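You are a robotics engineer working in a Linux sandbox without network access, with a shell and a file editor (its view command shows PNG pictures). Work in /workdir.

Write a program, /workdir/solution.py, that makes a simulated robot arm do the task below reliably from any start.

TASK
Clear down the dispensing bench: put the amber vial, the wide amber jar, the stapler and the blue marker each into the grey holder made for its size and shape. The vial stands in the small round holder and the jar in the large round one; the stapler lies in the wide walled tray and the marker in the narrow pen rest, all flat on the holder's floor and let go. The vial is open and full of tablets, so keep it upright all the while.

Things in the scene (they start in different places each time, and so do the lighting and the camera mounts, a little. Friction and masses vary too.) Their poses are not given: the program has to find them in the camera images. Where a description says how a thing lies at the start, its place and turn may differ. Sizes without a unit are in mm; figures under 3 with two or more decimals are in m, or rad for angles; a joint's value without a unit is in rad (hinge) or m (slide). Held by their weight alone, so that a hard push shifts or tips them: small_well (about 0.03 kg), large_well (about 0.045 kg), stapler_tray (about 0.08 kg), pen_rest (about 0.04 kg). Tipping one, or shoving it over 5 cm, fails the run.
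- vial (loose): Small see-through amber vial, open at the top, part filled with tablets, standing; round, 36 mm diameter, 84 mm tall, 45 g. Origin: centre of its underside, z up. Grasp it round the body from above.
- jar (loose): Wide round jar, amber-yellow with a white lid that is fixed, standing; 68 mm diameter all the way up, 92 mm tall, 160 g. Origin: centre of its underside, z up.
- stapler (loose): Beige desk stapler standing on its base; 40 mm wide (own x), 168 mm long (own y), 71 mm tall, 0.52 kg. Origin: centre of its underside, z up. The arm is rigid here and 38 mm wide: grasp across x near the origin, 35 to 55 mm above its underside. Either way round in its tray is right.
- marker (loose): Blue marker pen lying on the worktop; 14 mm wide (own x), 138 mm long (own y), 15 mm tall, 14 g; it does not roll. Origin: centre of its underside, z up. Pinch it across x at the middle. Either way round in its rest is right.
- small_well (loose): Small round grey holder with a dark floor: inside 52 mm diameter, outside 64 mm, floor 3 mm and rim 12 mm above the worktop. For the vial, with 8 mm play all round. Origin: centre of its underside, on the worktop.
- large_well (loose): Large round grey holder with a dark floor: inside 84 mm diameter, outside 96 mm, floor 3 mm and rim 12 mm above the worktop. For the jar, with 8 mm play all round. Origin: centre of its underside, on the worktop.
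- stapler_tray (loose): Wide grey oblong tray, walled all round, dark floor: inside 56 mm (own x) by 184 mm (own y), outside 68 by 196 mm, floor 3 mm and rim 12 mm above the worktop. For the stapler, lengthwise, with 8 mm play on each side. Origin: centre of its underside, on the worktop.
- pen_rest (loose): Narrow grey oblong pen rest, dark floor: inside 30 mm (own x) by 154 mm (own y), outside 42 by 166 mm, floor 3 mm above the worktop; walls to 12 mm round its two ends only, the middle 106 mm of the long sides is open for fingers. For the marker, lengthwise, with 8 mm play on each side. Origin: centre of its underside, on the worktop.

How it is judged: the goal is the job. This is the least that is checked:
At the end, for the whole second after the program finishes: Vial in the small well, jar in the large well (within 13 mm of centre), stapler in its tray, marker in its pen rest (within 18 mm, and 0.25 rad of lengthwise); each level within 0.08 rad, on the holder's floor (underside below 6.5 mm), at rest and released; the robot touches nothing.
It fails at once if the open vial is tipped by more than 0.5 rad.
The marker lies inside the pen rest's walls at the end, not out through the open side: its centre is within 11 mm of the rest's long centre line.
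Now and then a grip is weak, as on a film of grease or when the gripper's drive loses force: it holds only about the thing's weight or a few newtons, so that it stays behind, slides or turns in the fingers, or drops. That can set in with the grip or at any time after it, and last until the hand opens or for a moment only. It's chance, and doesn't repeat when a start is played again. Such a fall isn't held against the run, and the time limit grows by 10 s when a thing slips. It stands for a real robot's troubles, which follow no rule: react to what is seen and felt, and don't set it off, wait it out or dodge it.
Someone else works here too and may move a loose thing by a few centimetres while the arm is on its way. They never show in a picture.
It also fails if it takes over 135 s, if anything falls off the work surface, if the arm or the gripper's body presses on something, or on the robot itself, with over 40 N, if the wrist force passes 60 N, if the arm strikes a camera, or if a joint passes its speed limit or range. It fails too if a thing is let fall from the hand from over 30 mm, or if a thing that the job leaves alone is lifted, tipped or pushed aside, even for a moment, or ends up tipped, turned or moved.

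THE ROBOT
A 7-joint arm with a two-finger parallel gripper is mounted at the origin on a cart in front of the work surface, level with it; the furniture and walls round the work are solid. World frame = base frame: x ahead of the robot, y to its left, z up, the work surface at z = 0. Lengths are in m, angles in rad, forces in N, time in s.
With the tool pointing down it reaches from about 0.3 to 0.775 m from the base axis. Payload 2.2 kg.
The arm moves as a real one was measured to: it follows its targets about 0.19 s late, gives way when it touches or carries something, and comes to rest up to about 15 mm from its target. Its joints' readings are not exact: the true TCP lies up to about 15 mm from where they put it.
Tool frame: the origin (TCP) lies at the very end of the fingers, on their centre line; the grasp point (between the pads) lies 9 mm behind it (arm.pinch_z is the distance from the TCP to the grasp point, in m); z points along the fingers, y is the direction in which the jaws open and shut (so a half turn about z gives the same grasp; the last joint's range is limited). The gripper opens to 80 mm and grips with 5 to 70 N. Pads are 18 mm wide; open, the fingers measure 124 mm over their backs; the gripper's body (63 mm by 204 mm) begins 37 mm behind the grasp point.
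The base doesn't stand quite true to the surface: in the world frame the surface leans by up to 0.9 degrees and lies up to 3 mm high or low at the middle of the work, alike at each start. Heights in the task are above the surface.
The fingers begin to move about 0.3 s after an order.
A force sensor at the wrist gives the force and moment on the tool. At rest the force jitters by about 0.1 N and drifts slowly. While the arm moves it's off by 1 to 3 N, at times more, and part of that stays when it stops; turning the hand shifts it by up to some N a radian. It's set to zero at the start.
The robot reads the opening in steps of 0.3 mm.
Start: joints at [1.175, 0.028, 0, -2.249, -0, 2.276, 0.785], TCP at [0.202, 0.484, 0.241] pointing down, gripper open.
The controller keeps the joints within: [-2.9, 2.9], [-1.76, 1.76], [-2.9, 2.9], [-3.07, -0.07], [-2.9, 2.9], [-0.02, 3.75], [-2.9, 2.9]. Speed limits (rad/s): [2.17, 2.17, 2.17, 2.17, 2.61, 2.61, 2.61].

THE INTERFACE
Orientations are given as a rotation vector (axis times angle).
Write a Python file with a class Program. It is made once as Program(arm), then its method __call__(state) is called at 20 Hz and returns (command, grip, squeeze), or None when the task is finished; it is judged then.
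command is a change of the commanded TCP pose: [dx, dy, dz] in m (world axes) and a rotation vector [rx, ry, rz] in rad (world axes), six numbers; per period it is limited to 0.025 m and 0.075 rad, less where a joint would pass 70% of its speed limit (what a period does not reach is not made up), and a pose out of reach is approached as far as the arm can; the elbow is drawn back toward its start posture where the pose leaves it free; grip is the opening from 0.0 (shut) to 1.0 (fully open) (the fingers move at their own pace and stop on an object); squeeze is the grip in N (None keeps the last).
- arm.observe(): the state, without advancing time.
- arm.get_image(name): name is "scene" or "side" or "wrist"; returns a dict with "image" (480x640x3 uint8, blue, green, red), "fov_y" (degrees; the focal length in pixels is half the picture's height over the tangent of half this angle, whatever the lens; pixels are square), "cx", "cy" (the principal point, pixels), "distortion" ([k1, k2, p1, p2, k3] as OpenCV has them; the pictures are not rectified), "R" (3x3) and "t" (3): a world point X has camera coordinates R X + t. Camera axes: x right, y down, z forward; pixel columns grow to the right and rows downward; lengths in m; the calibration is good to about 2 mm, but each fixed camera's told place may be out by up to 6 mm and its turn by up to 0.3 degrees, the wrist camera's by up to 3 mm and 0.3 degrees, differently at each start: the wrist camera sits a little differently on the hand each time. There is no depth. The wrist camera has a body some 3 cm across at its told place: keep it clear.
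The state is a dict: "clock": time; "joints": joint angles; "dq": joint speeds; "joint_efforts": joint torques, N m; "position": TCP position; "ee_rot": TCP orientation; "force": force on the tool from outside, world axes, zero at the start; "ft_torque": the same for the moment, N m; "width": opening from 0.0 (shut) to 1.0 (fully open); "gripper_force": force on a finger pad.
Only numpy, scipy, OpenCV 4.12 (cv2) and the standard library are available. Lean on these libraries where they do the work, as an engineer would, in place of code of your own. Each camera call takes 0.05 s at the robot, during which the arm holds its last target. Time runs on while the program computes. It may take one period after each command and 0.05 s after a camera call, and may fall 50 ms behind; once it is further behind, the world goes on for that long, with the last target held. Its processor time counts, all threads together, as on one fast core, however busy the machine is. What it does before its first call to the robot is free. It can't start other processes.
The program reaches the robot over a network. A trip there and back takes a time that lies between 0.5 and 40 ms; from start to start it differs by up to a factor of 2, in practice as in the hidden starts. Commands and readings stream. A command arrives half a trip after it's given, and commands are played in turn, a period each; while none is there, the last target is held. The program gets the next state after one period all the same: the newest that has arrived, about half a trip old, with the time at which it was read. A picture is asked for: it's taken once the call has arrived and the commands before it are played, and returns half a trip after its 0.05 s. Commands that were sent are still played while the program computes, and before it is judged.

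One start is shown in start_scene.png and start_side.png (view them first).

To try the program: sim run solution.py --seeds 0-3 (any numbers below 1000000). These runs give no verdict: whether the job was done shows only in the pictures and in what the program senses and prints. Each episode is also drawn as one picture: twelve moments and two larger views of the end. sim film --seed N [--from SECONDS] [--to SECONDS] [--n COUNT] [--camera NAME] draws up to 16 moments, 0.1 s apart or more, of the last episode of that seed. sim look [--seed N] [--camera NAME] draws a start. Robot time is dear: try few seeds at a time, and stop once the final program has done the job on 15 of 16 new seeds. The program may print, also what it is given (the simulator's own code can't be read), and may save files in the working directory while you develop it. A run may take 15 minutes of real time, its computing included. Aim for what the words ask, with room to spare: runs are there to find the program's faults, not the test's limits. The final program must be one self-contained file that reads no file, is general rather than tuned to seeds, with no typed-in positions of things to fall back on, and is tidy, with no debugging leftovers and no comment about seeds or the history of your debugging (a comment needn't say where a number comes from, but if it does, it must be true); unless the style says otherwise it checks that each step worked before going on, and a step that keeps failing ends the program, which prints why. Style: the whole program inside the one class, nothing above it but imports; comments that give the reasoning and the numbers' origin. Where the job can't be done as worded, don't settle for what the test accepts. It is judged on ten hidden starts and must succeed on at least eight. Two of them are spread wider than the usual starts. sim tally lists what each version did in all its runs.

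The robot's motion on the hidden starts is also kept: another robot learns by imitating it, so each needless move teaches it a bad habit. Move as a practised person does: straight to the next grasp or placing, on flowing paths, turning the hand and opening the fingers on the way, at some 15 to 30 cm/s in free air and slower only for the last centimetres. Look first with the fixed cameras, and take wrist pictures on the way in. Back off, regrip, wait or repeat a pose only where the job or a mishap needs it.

View /workdir/start_scene.png

View /workdir/start_side.png

```bash
cd /workdir; ls -la; sim --help; sim run --help; sim look --help; sim film --help; nproc; python3 -V
```

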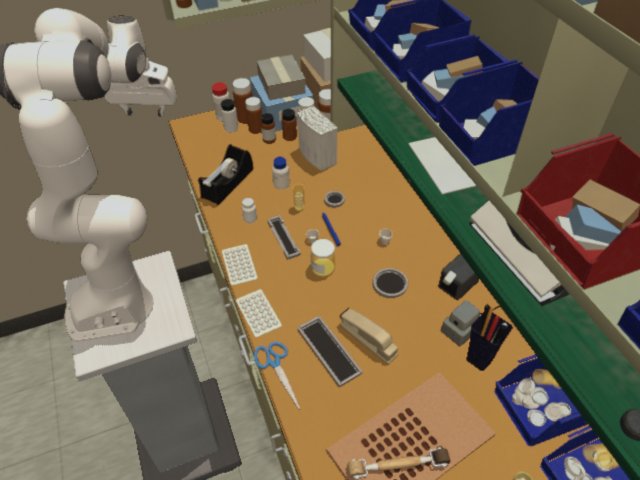

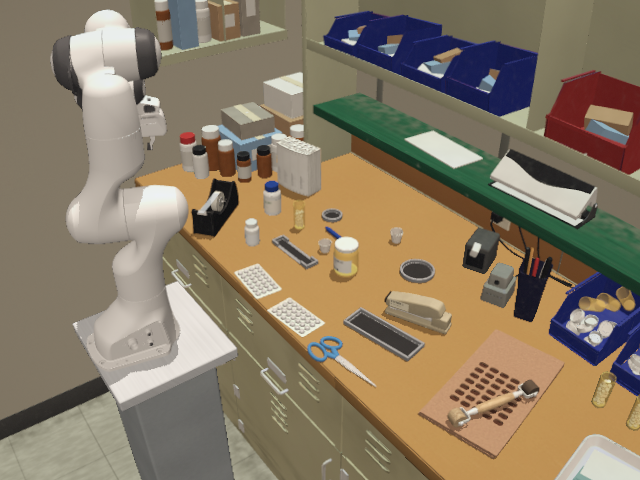

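```text
total 768
drwxr-xr-x  3 agent agent   4096 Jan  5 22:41 .
drwxr-xr-x 23 root  root    4096 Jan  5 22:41 ..
drwxr-xr-x  2 agent agent   4096 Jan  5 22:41 pics
-rw-r--r--  1 agent agent 391122 Jan  1  1970 start_scene.png
-rw-r--r--  1 agent agent 376991 Jan  1  1970 start_side.png
usage: sim [-h] {run,look,film,tally} ...

positional arguments:
  {run,look,film,tally}

options:
  -h, --help            show this help message and exit
usage: sim run [-h] [--seeds SEEDS] [--film] program

positional arguments:
  program

options:
  -h, --help     show this help message and exit
  --seeds SEEDS
  --film
usage: sim look [-h] [--seed SEED] [--camera CAMERA]

options:
  -h, --help       show this help message and exit
  --seed SEED
  --camera CAMERA
usage: sim film [-h] [--seed SEED] [--from START] [--to STOP] [--n N]
                [--camera CAMERA]

options:
  -h, --help       show this help message and exit
  --seed SEED
  --from START
  --to STOP
  --n N
  --camera CAMERA
4
Python 3.13.15
```

```bash
cd /workdir; ls -la . pics; sim tally; for s in 1 2 3; do sim look --seed $s; done; sim look --seed 1 --camera wrist; ls pics
```

```text
.:
total 768
drwxr-xr-x  3 agent agent   4096 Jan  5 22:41 .
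drwxr-xr-x 23 root  root    4096 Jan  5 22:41 ..
drwxr-xr-x  2 agent agent   4096 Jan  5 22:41 pics
-rw-r--r--  1 agent agent 391122 Jan  1  1970 start_scene.png
-rw-r--r--  1 agent agent 376991 Jan  1  1970 start_side.png

pics:
total 8
drwxr-xr-x 2 agent agent 4096 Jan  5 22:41 .
drwxr-xr-x 3 agent agent 4096 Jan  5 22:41 ..
no runs yet
picture: /workdir/pics/look_1.png
picture: /workdir/pics/look_2.png
picture: /workdir/pics/look_3.png
picture: /workdir/pics/look_4.png
look_1.png
look_2.png
look_3.png
look_4.png
```

View /workdir/pics/look_1.png

View /workdir/pics/look_2.png

View /workdir/pics/look_4.png

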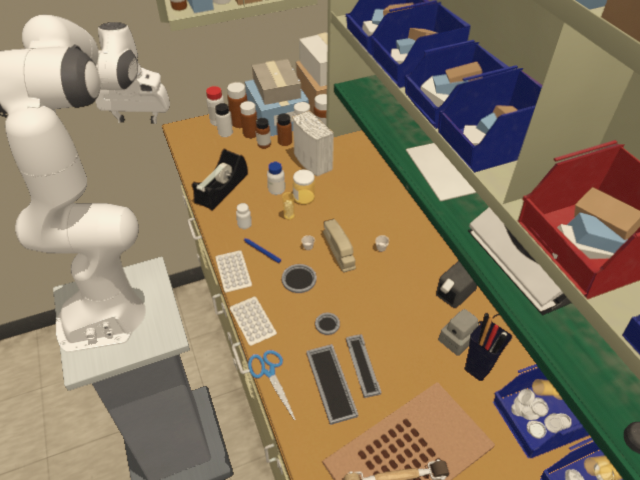

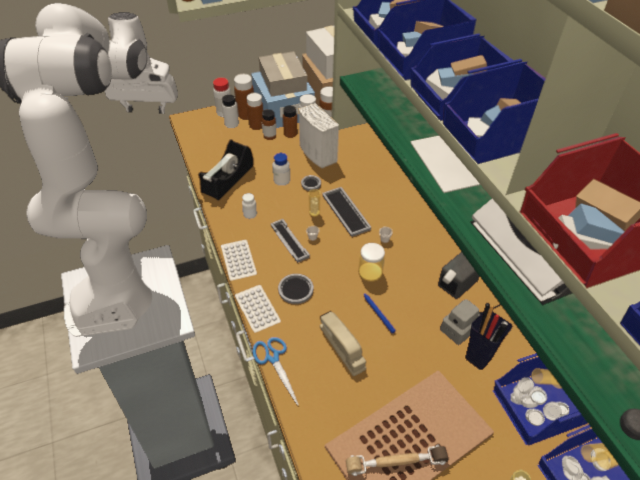

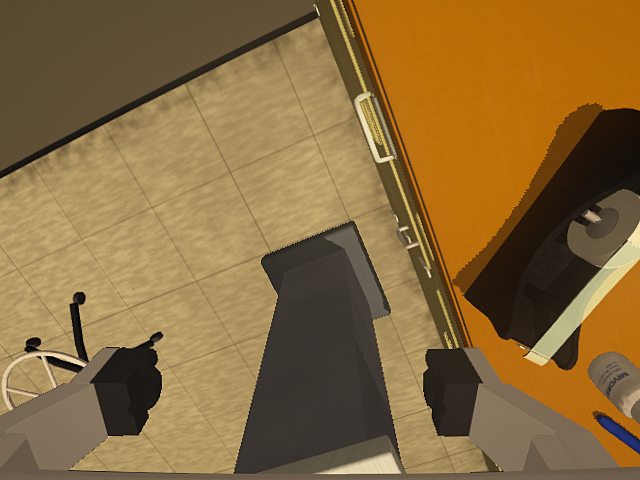

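```bash
cd /workdir; mkdir -p data; cat > probe0.py <<'E'
import numpy as np, pickle, time, os
class Program:
    def __init__(s, arm): s.arm=arm
    def __call__(s, st):
        d={n:s.arm.get_image(n) for n in ("scene","side","wrist")}
        d['scene2']=s.arm.get_image('scene')
        d['st']=st
        f='/workdir/data/s_%d.pkl'%int(time.time()*1000)
        pickle.dump(d,open(f,'wb'))
        print(f, s.arm.pinch_z, [a for a in dir(s.arm) if a[0]!='_'])
        np.set_printoptions(precision=4,suppress=True)
        print(st)
        for n in ("scene","side","wrist"):
            c=d[n]; R=np.array(c['R']); print(n,{k:v for k,v in c.items() if k!='image'}, -R.T@c['t'])
        return None
E
time sim run probe0.py --seeds 0-1; ls data pics
```

```text
seed 0: ran (1.66 s)
  peaks (forces smoothed over 0.04 s; joint_speed as a share of its limit): {'wrist_N': 0.05, 'joint_speed': 0.0}
  printed:
    /workdir/data/s_1799214771456.pkl 0.0088 ['PlanningError', 'get_image', 'observe', 'pinch_z']
    {'clock': 0.0, 'joints': array([ 1.1749,  0.0267, -0.0012, -2.2481, -0.    ,  2.2765,  0.7854]), 'dq': array([-0.0028, -0.0011, -0.0024, -0.0006,  0.0014,  0.004 ,  0.0005]), 'joint_efforts': array([ -0.0889, -28.9712,   0.018 ,  20.6219,   0.4665,   2.1964,
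            -0.0535]), 'position': array([0.2032, 0.4845, 0.242 ]), 'ee_rot': array([-2.6152, -1.7391, -0.0022]), 'force': array([0., 0., 0.]), 'ft_torque': array([-0.0019, -0.0012, -0.0029]), 'gripper_force': 0.0, 'width': 0.9994285714285716}
    scene {'fov_y': 45.21286924119805, 'cx': 316.97162344191287, 'cy': 241.86064131912116, 'distortion': array([0.0372, 0.    , 0.    , 0.    , 0.    ]), 'R': array([[ 0.9254, -0.3776, -0.0311],
           [-0.2987, -0.6767, -0.6729],
           [ 0.2331,  0.6321, -0.739 ]]), 't': array([-0.4958,  0.1807,  1.5431])} [ 0.1532 -1.0403  1.2465]
    side {'fov_y': 41.726036740358346, 'cx': 329.762343969609, 'cy': 235.98092831074314, 'distortion': array([-0.1942,  0.    ,  0.    ,  0.    ,  0.    ]), 'R': array([[ 0.7786, -0.6269, -0.0292],
           [-0.3722, -0.4239, -0.8257],
           [ 0.5053,  0.6537, -0.5634]]), 't': array([-0.4266,  0.2296,  1.5051])} [-0.3429 -1.154   1.0251]
    wrist {'fov_y': 65.85676988867287, 'cx': 321.4511404399802, 'cy': 238.14459716211283, 'distortion': array([-0.0353,  0.    ,  0.    ,  0.    ,  0.    ]), 'R': array([[ 0.922 , -0.3872,  0.0006],
           [-0.3651, -0.8689,  0.3342],
           [-0.1289, -0.3083, -0.9425]]), 't': array([-0.0073,  0.4515,  0.5142])} [0.2379 0.548  0.3338]
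seed 1: ran (1.62 s)
  peaks (forces smoothed over 0.04 s; joint_speed as a share of its limit): {'wrist_N': 0.05, 'joint_speed': 0.0}
  printed:
    /workdir/data/s_1799214770972.pkl 0.0088 ['PlanningError', 'get_image', 'observe', 'pinch_z']
    {'clock': 0.0, 'joints': array([ 1.1749,  0.0267, -0.0012, -2.2481,  0.    ,  2.2765,  0.7854]), 'dq': array([-0.0024, -0.0001,  0.003 ,  0.0018,  0.0017,  0.0018,  0.0013]), 'joint_efforts': array([ -0.0877, -28.9625,   0.0222,  20.6323,   0.4743,   2.1998,
            -0.0536]), 'position': array([0.2032, 0.4845, 0.242 ]), 'ee_rot': array([-2.6152, -1.7391, -0.0022]), 'force': array([0., 0., 0.]), 'ft_torque': array([ 0.0028, -0.0065,  0.0019]), 'gripper_force': 0.0, 'width': 0.9994285714285716}
    scene {'fov_y': 45.21286924119805, 'cx': 316.97162344191287, 'cy': 241.86064131912116, 'distortion': array([0.0372, 0.    , 0.    , 0.    , 0.    ]), 'R': array([[ 0.9279, -0.3727, -0.0098],
           [-0.2809, -0.6814, -0.6758],
           [ 0.2452,  0.6299, -0.737 ]]), 't': array([-0.5258,  0.1954,  1.5228])} [ 0.1694 -1.0219  1.2492]
    side {'fov_y': 41.726036740358346, 'cx': 329.762343969609, 'cy': 235.98092831074314, 'distortion': array([-0.1942,  0.    ,  0.    ,  0.    ,  0.    ]), 'R': array([[ 0.7844, -0.62  , -0.0175],
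           [-0.3735, -0.4496, -0.8114],
           [ 0.4952,  0.643 , -0.5843]]), 't': array([-0.4391,  0.2123,  1.5123])} [-0.3252 -1.1491  1.0482]
    wrist {'fov_y': 65.85676988867287, 'cx': 321.4511404399802, 'cy': 238.14459716211283, 'distortion': array([-0.0353,  0.    ,  0.    ,  0.    ,  0.    ]), 'R': array([[ 0.922 , -0.3872,  0.0006],
           [-0.3651, -0.8689,  0.3342],
           [-0.1289, -0.3083, -0.9425]]), 't': array([-0.0073,  0.4515,  0.5142])} [0.2379 0.548  0.3338]
2 run
data:
s_1799214770972.pkl
s_1799214771456.pkl

pics:
look_1.png
look_2.png
look_3.png
look_4.png

real	0m3.472s
user	0m0.024s
sys	0m0.008s
```

```bash
cd /workdir; rm data/*; sim run probe0.py --seeds 0-23 > out0.txt; python3 - <<'E'
import re,os
t=open('out0.txt').read()
for m in re.finditer(r'seed (\d+):.*?(/workdir/data/s_\d+.pkl)',t,re.S): os.rename(m[2],'data/start_%s.pkl'%m[1])
E
ls data
cat > util.py <<'E'
import numpy as np, cv2, pickle
def K(c):
    f=240/np.tan(np.radians(c['fov_y'])/2); return np.array([[f,0,c['cx']],[0,f,c['cy']],[0,0,1]])
def proj(c,X):
    X=np.asarray(X,float); P=X@np.asarray(c['R']).T+c['t']; u=P[...,:2]/P[...,2:]
    r=(u**2).sum(-1,keepdims=True); k=K(c)
    return u*(1+c['distortion'][0]*r)*k[0,0]+k[:2,2]
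def ortho(c,z=0,res=.002,x=(.2,.95),y=(-.55,.55)):
    X,Y=np.meshgrid(np.arange(x[1],x[0],-res),np.arange(y[1],y[0],-res),indexing='ij')
    u=proj(c,np.stack([X,Y,X*0+z],-1)).astype('f4')
    return cv2.remap(c['image'],u[...,0],u[...,1],cv2.INTER_CUBIC)
def load(i): return pickle.load(open(f'data/start_{i}.pkl','rb'))
E
python3 - <<'E'
from util import *
D=[load(i) for i in range(24)]
o=[ortho(d['scene'],res=.0022) for d in D]
cv2.imwrite('a.png',np.vstack([np.hstack(o[i*4:i*4+4]) for i in range(4)]))
m=np.median([ortho(d['scene'],res=.001) for d in D],0).astype('u1')
m2=np.median([ortho(d['side'],res=.001) for d in D],0).astype('u1')
for mm in (m,m2):
  for x in np.arange(.3,.95,.1):
    r=int((.95-x)*1000); cv2.line(mm,(0,r),(1100,r),(255,255,255)); cv2.putText(mm,'%.1f'%x,(0,r),0,.5,(0,0,255))
  for y in np.arange(-.5,.55,.1):
    r=int((.55-y)*1000); cv2.line(mm,(r,0),(r,750),(255,255,255)); cv2.putText(mm,'%.1f'%y,(r,740),0,.5,(0,0,255))
cv2.imwrite('b.png',np.vstack([m,m2]))
d=D[0]; print(np.std(d['scene']['image'].astype(float)-d['scene2']['image']))
E
```

View /workdir/a.png

View /workdir/b.png

```text
start_0.pkl
start_1.pkl
start_10.pkl
start_11.pkl
start_12.pkl
start_13.pkl
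start_14.pkl
start_15.pkl
start_16.pkl
start_17.pkl
start_18.pkl
start_19.pkl
start_2.pkl
start_20.pkl
start_21.pkl
start_22.pkl
start_23.pkl
start_3.pkl
start_4.pkl
start_5.pkl
start_6.pkl
start_7.pkl
start_8.pkl
start_9.pkl
0.7144757316392131
```

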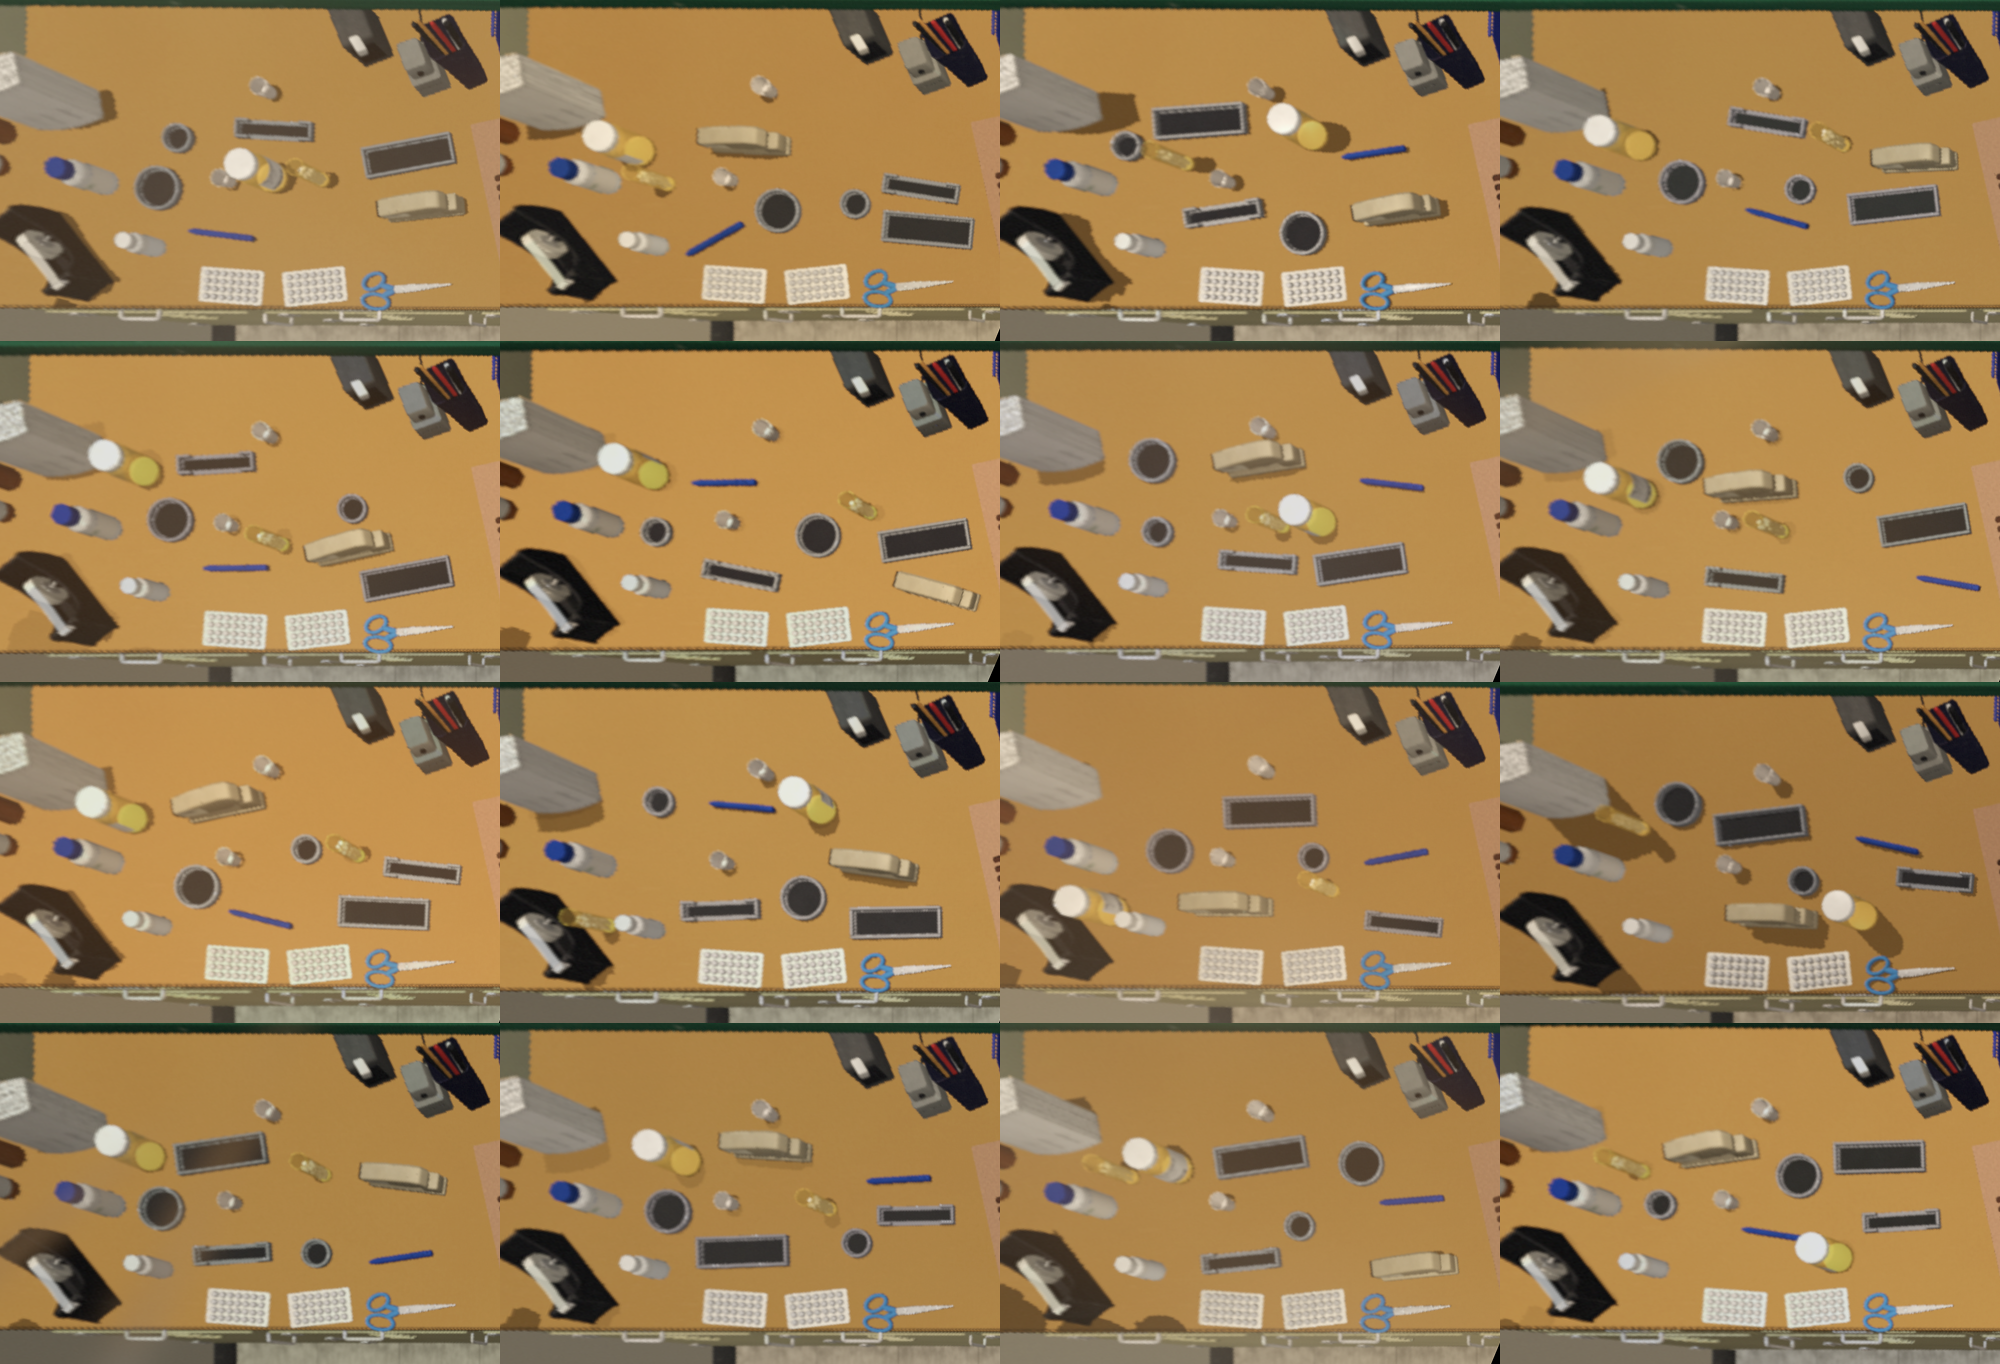

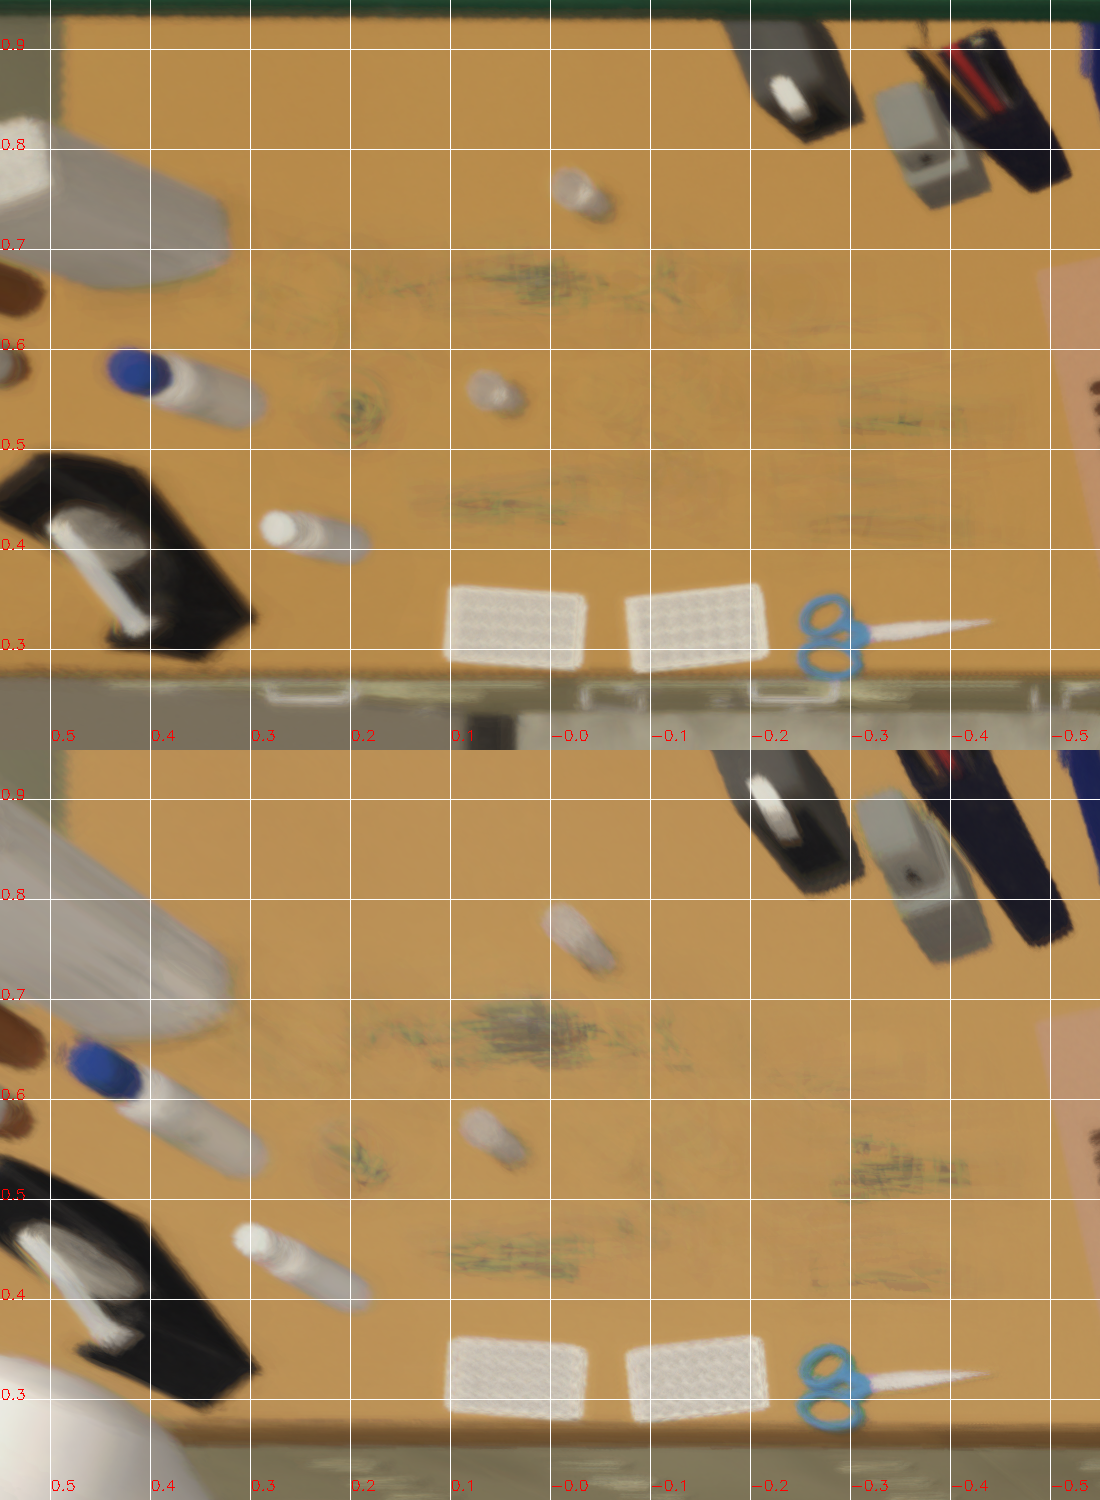

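```bash
cd /workdir; python3 - <<'E'
from util import *
from scipy.spatial.transform import Rotation as Ro
D=[load(i) for i in range(24)]
rows=[]
for i in (1,6,14,9):
    d=D[i]
    rows.append(np.hstack([cv2.resize(d['scene']['image'][150:330,200:440],None,fx=3,fy=3,interpolation=cv2.INTER_CUBIC),cv2.resize(d['side']['image'][160:340,200:440],None,fx=3,fy=3,interpolation=cv2.INTER_CUBIC)]))
cv2.imwrite('a.png',np.vstack(rows))
o=[ortho(d['scene'],res=.0022) for d in D]
cv2.imwrite('b.png',np.vstack([np.hstack(o[i*4:i*4+4]) for i in (4,5)]))
d=D[0];R=Ro.from_rotvec(d['st']['ee_rot']).as_matrix();c=d['wrist']
print(R);print(R.T@(-c['R'].T@c['t']-d['st']['position']));print(R.T@c['R'].T)
E
```

View /workdir/a.png

View /workdir/b.png

```text
[[ 3.86746282e-01  9.22185907e-01  6.82512524e-04]
 [ 9.22184614e-01 -3.86746883e-01  1.54445748e-03]
 [ 1.68823652e-03  3.20893590e-05 -9.99998574e-01]]
[ 0.07212301  0.0074611  -0.09171035]
[[-5.18654514e-04 -9.41945163e-01 -3.35766349e-01]
 [ 9.99999714e-01 -6.73369920e-04  3.44356050e-04]
 [-5.50459476e-04 -3.35766074e-01  9.41945243e-01]]
```

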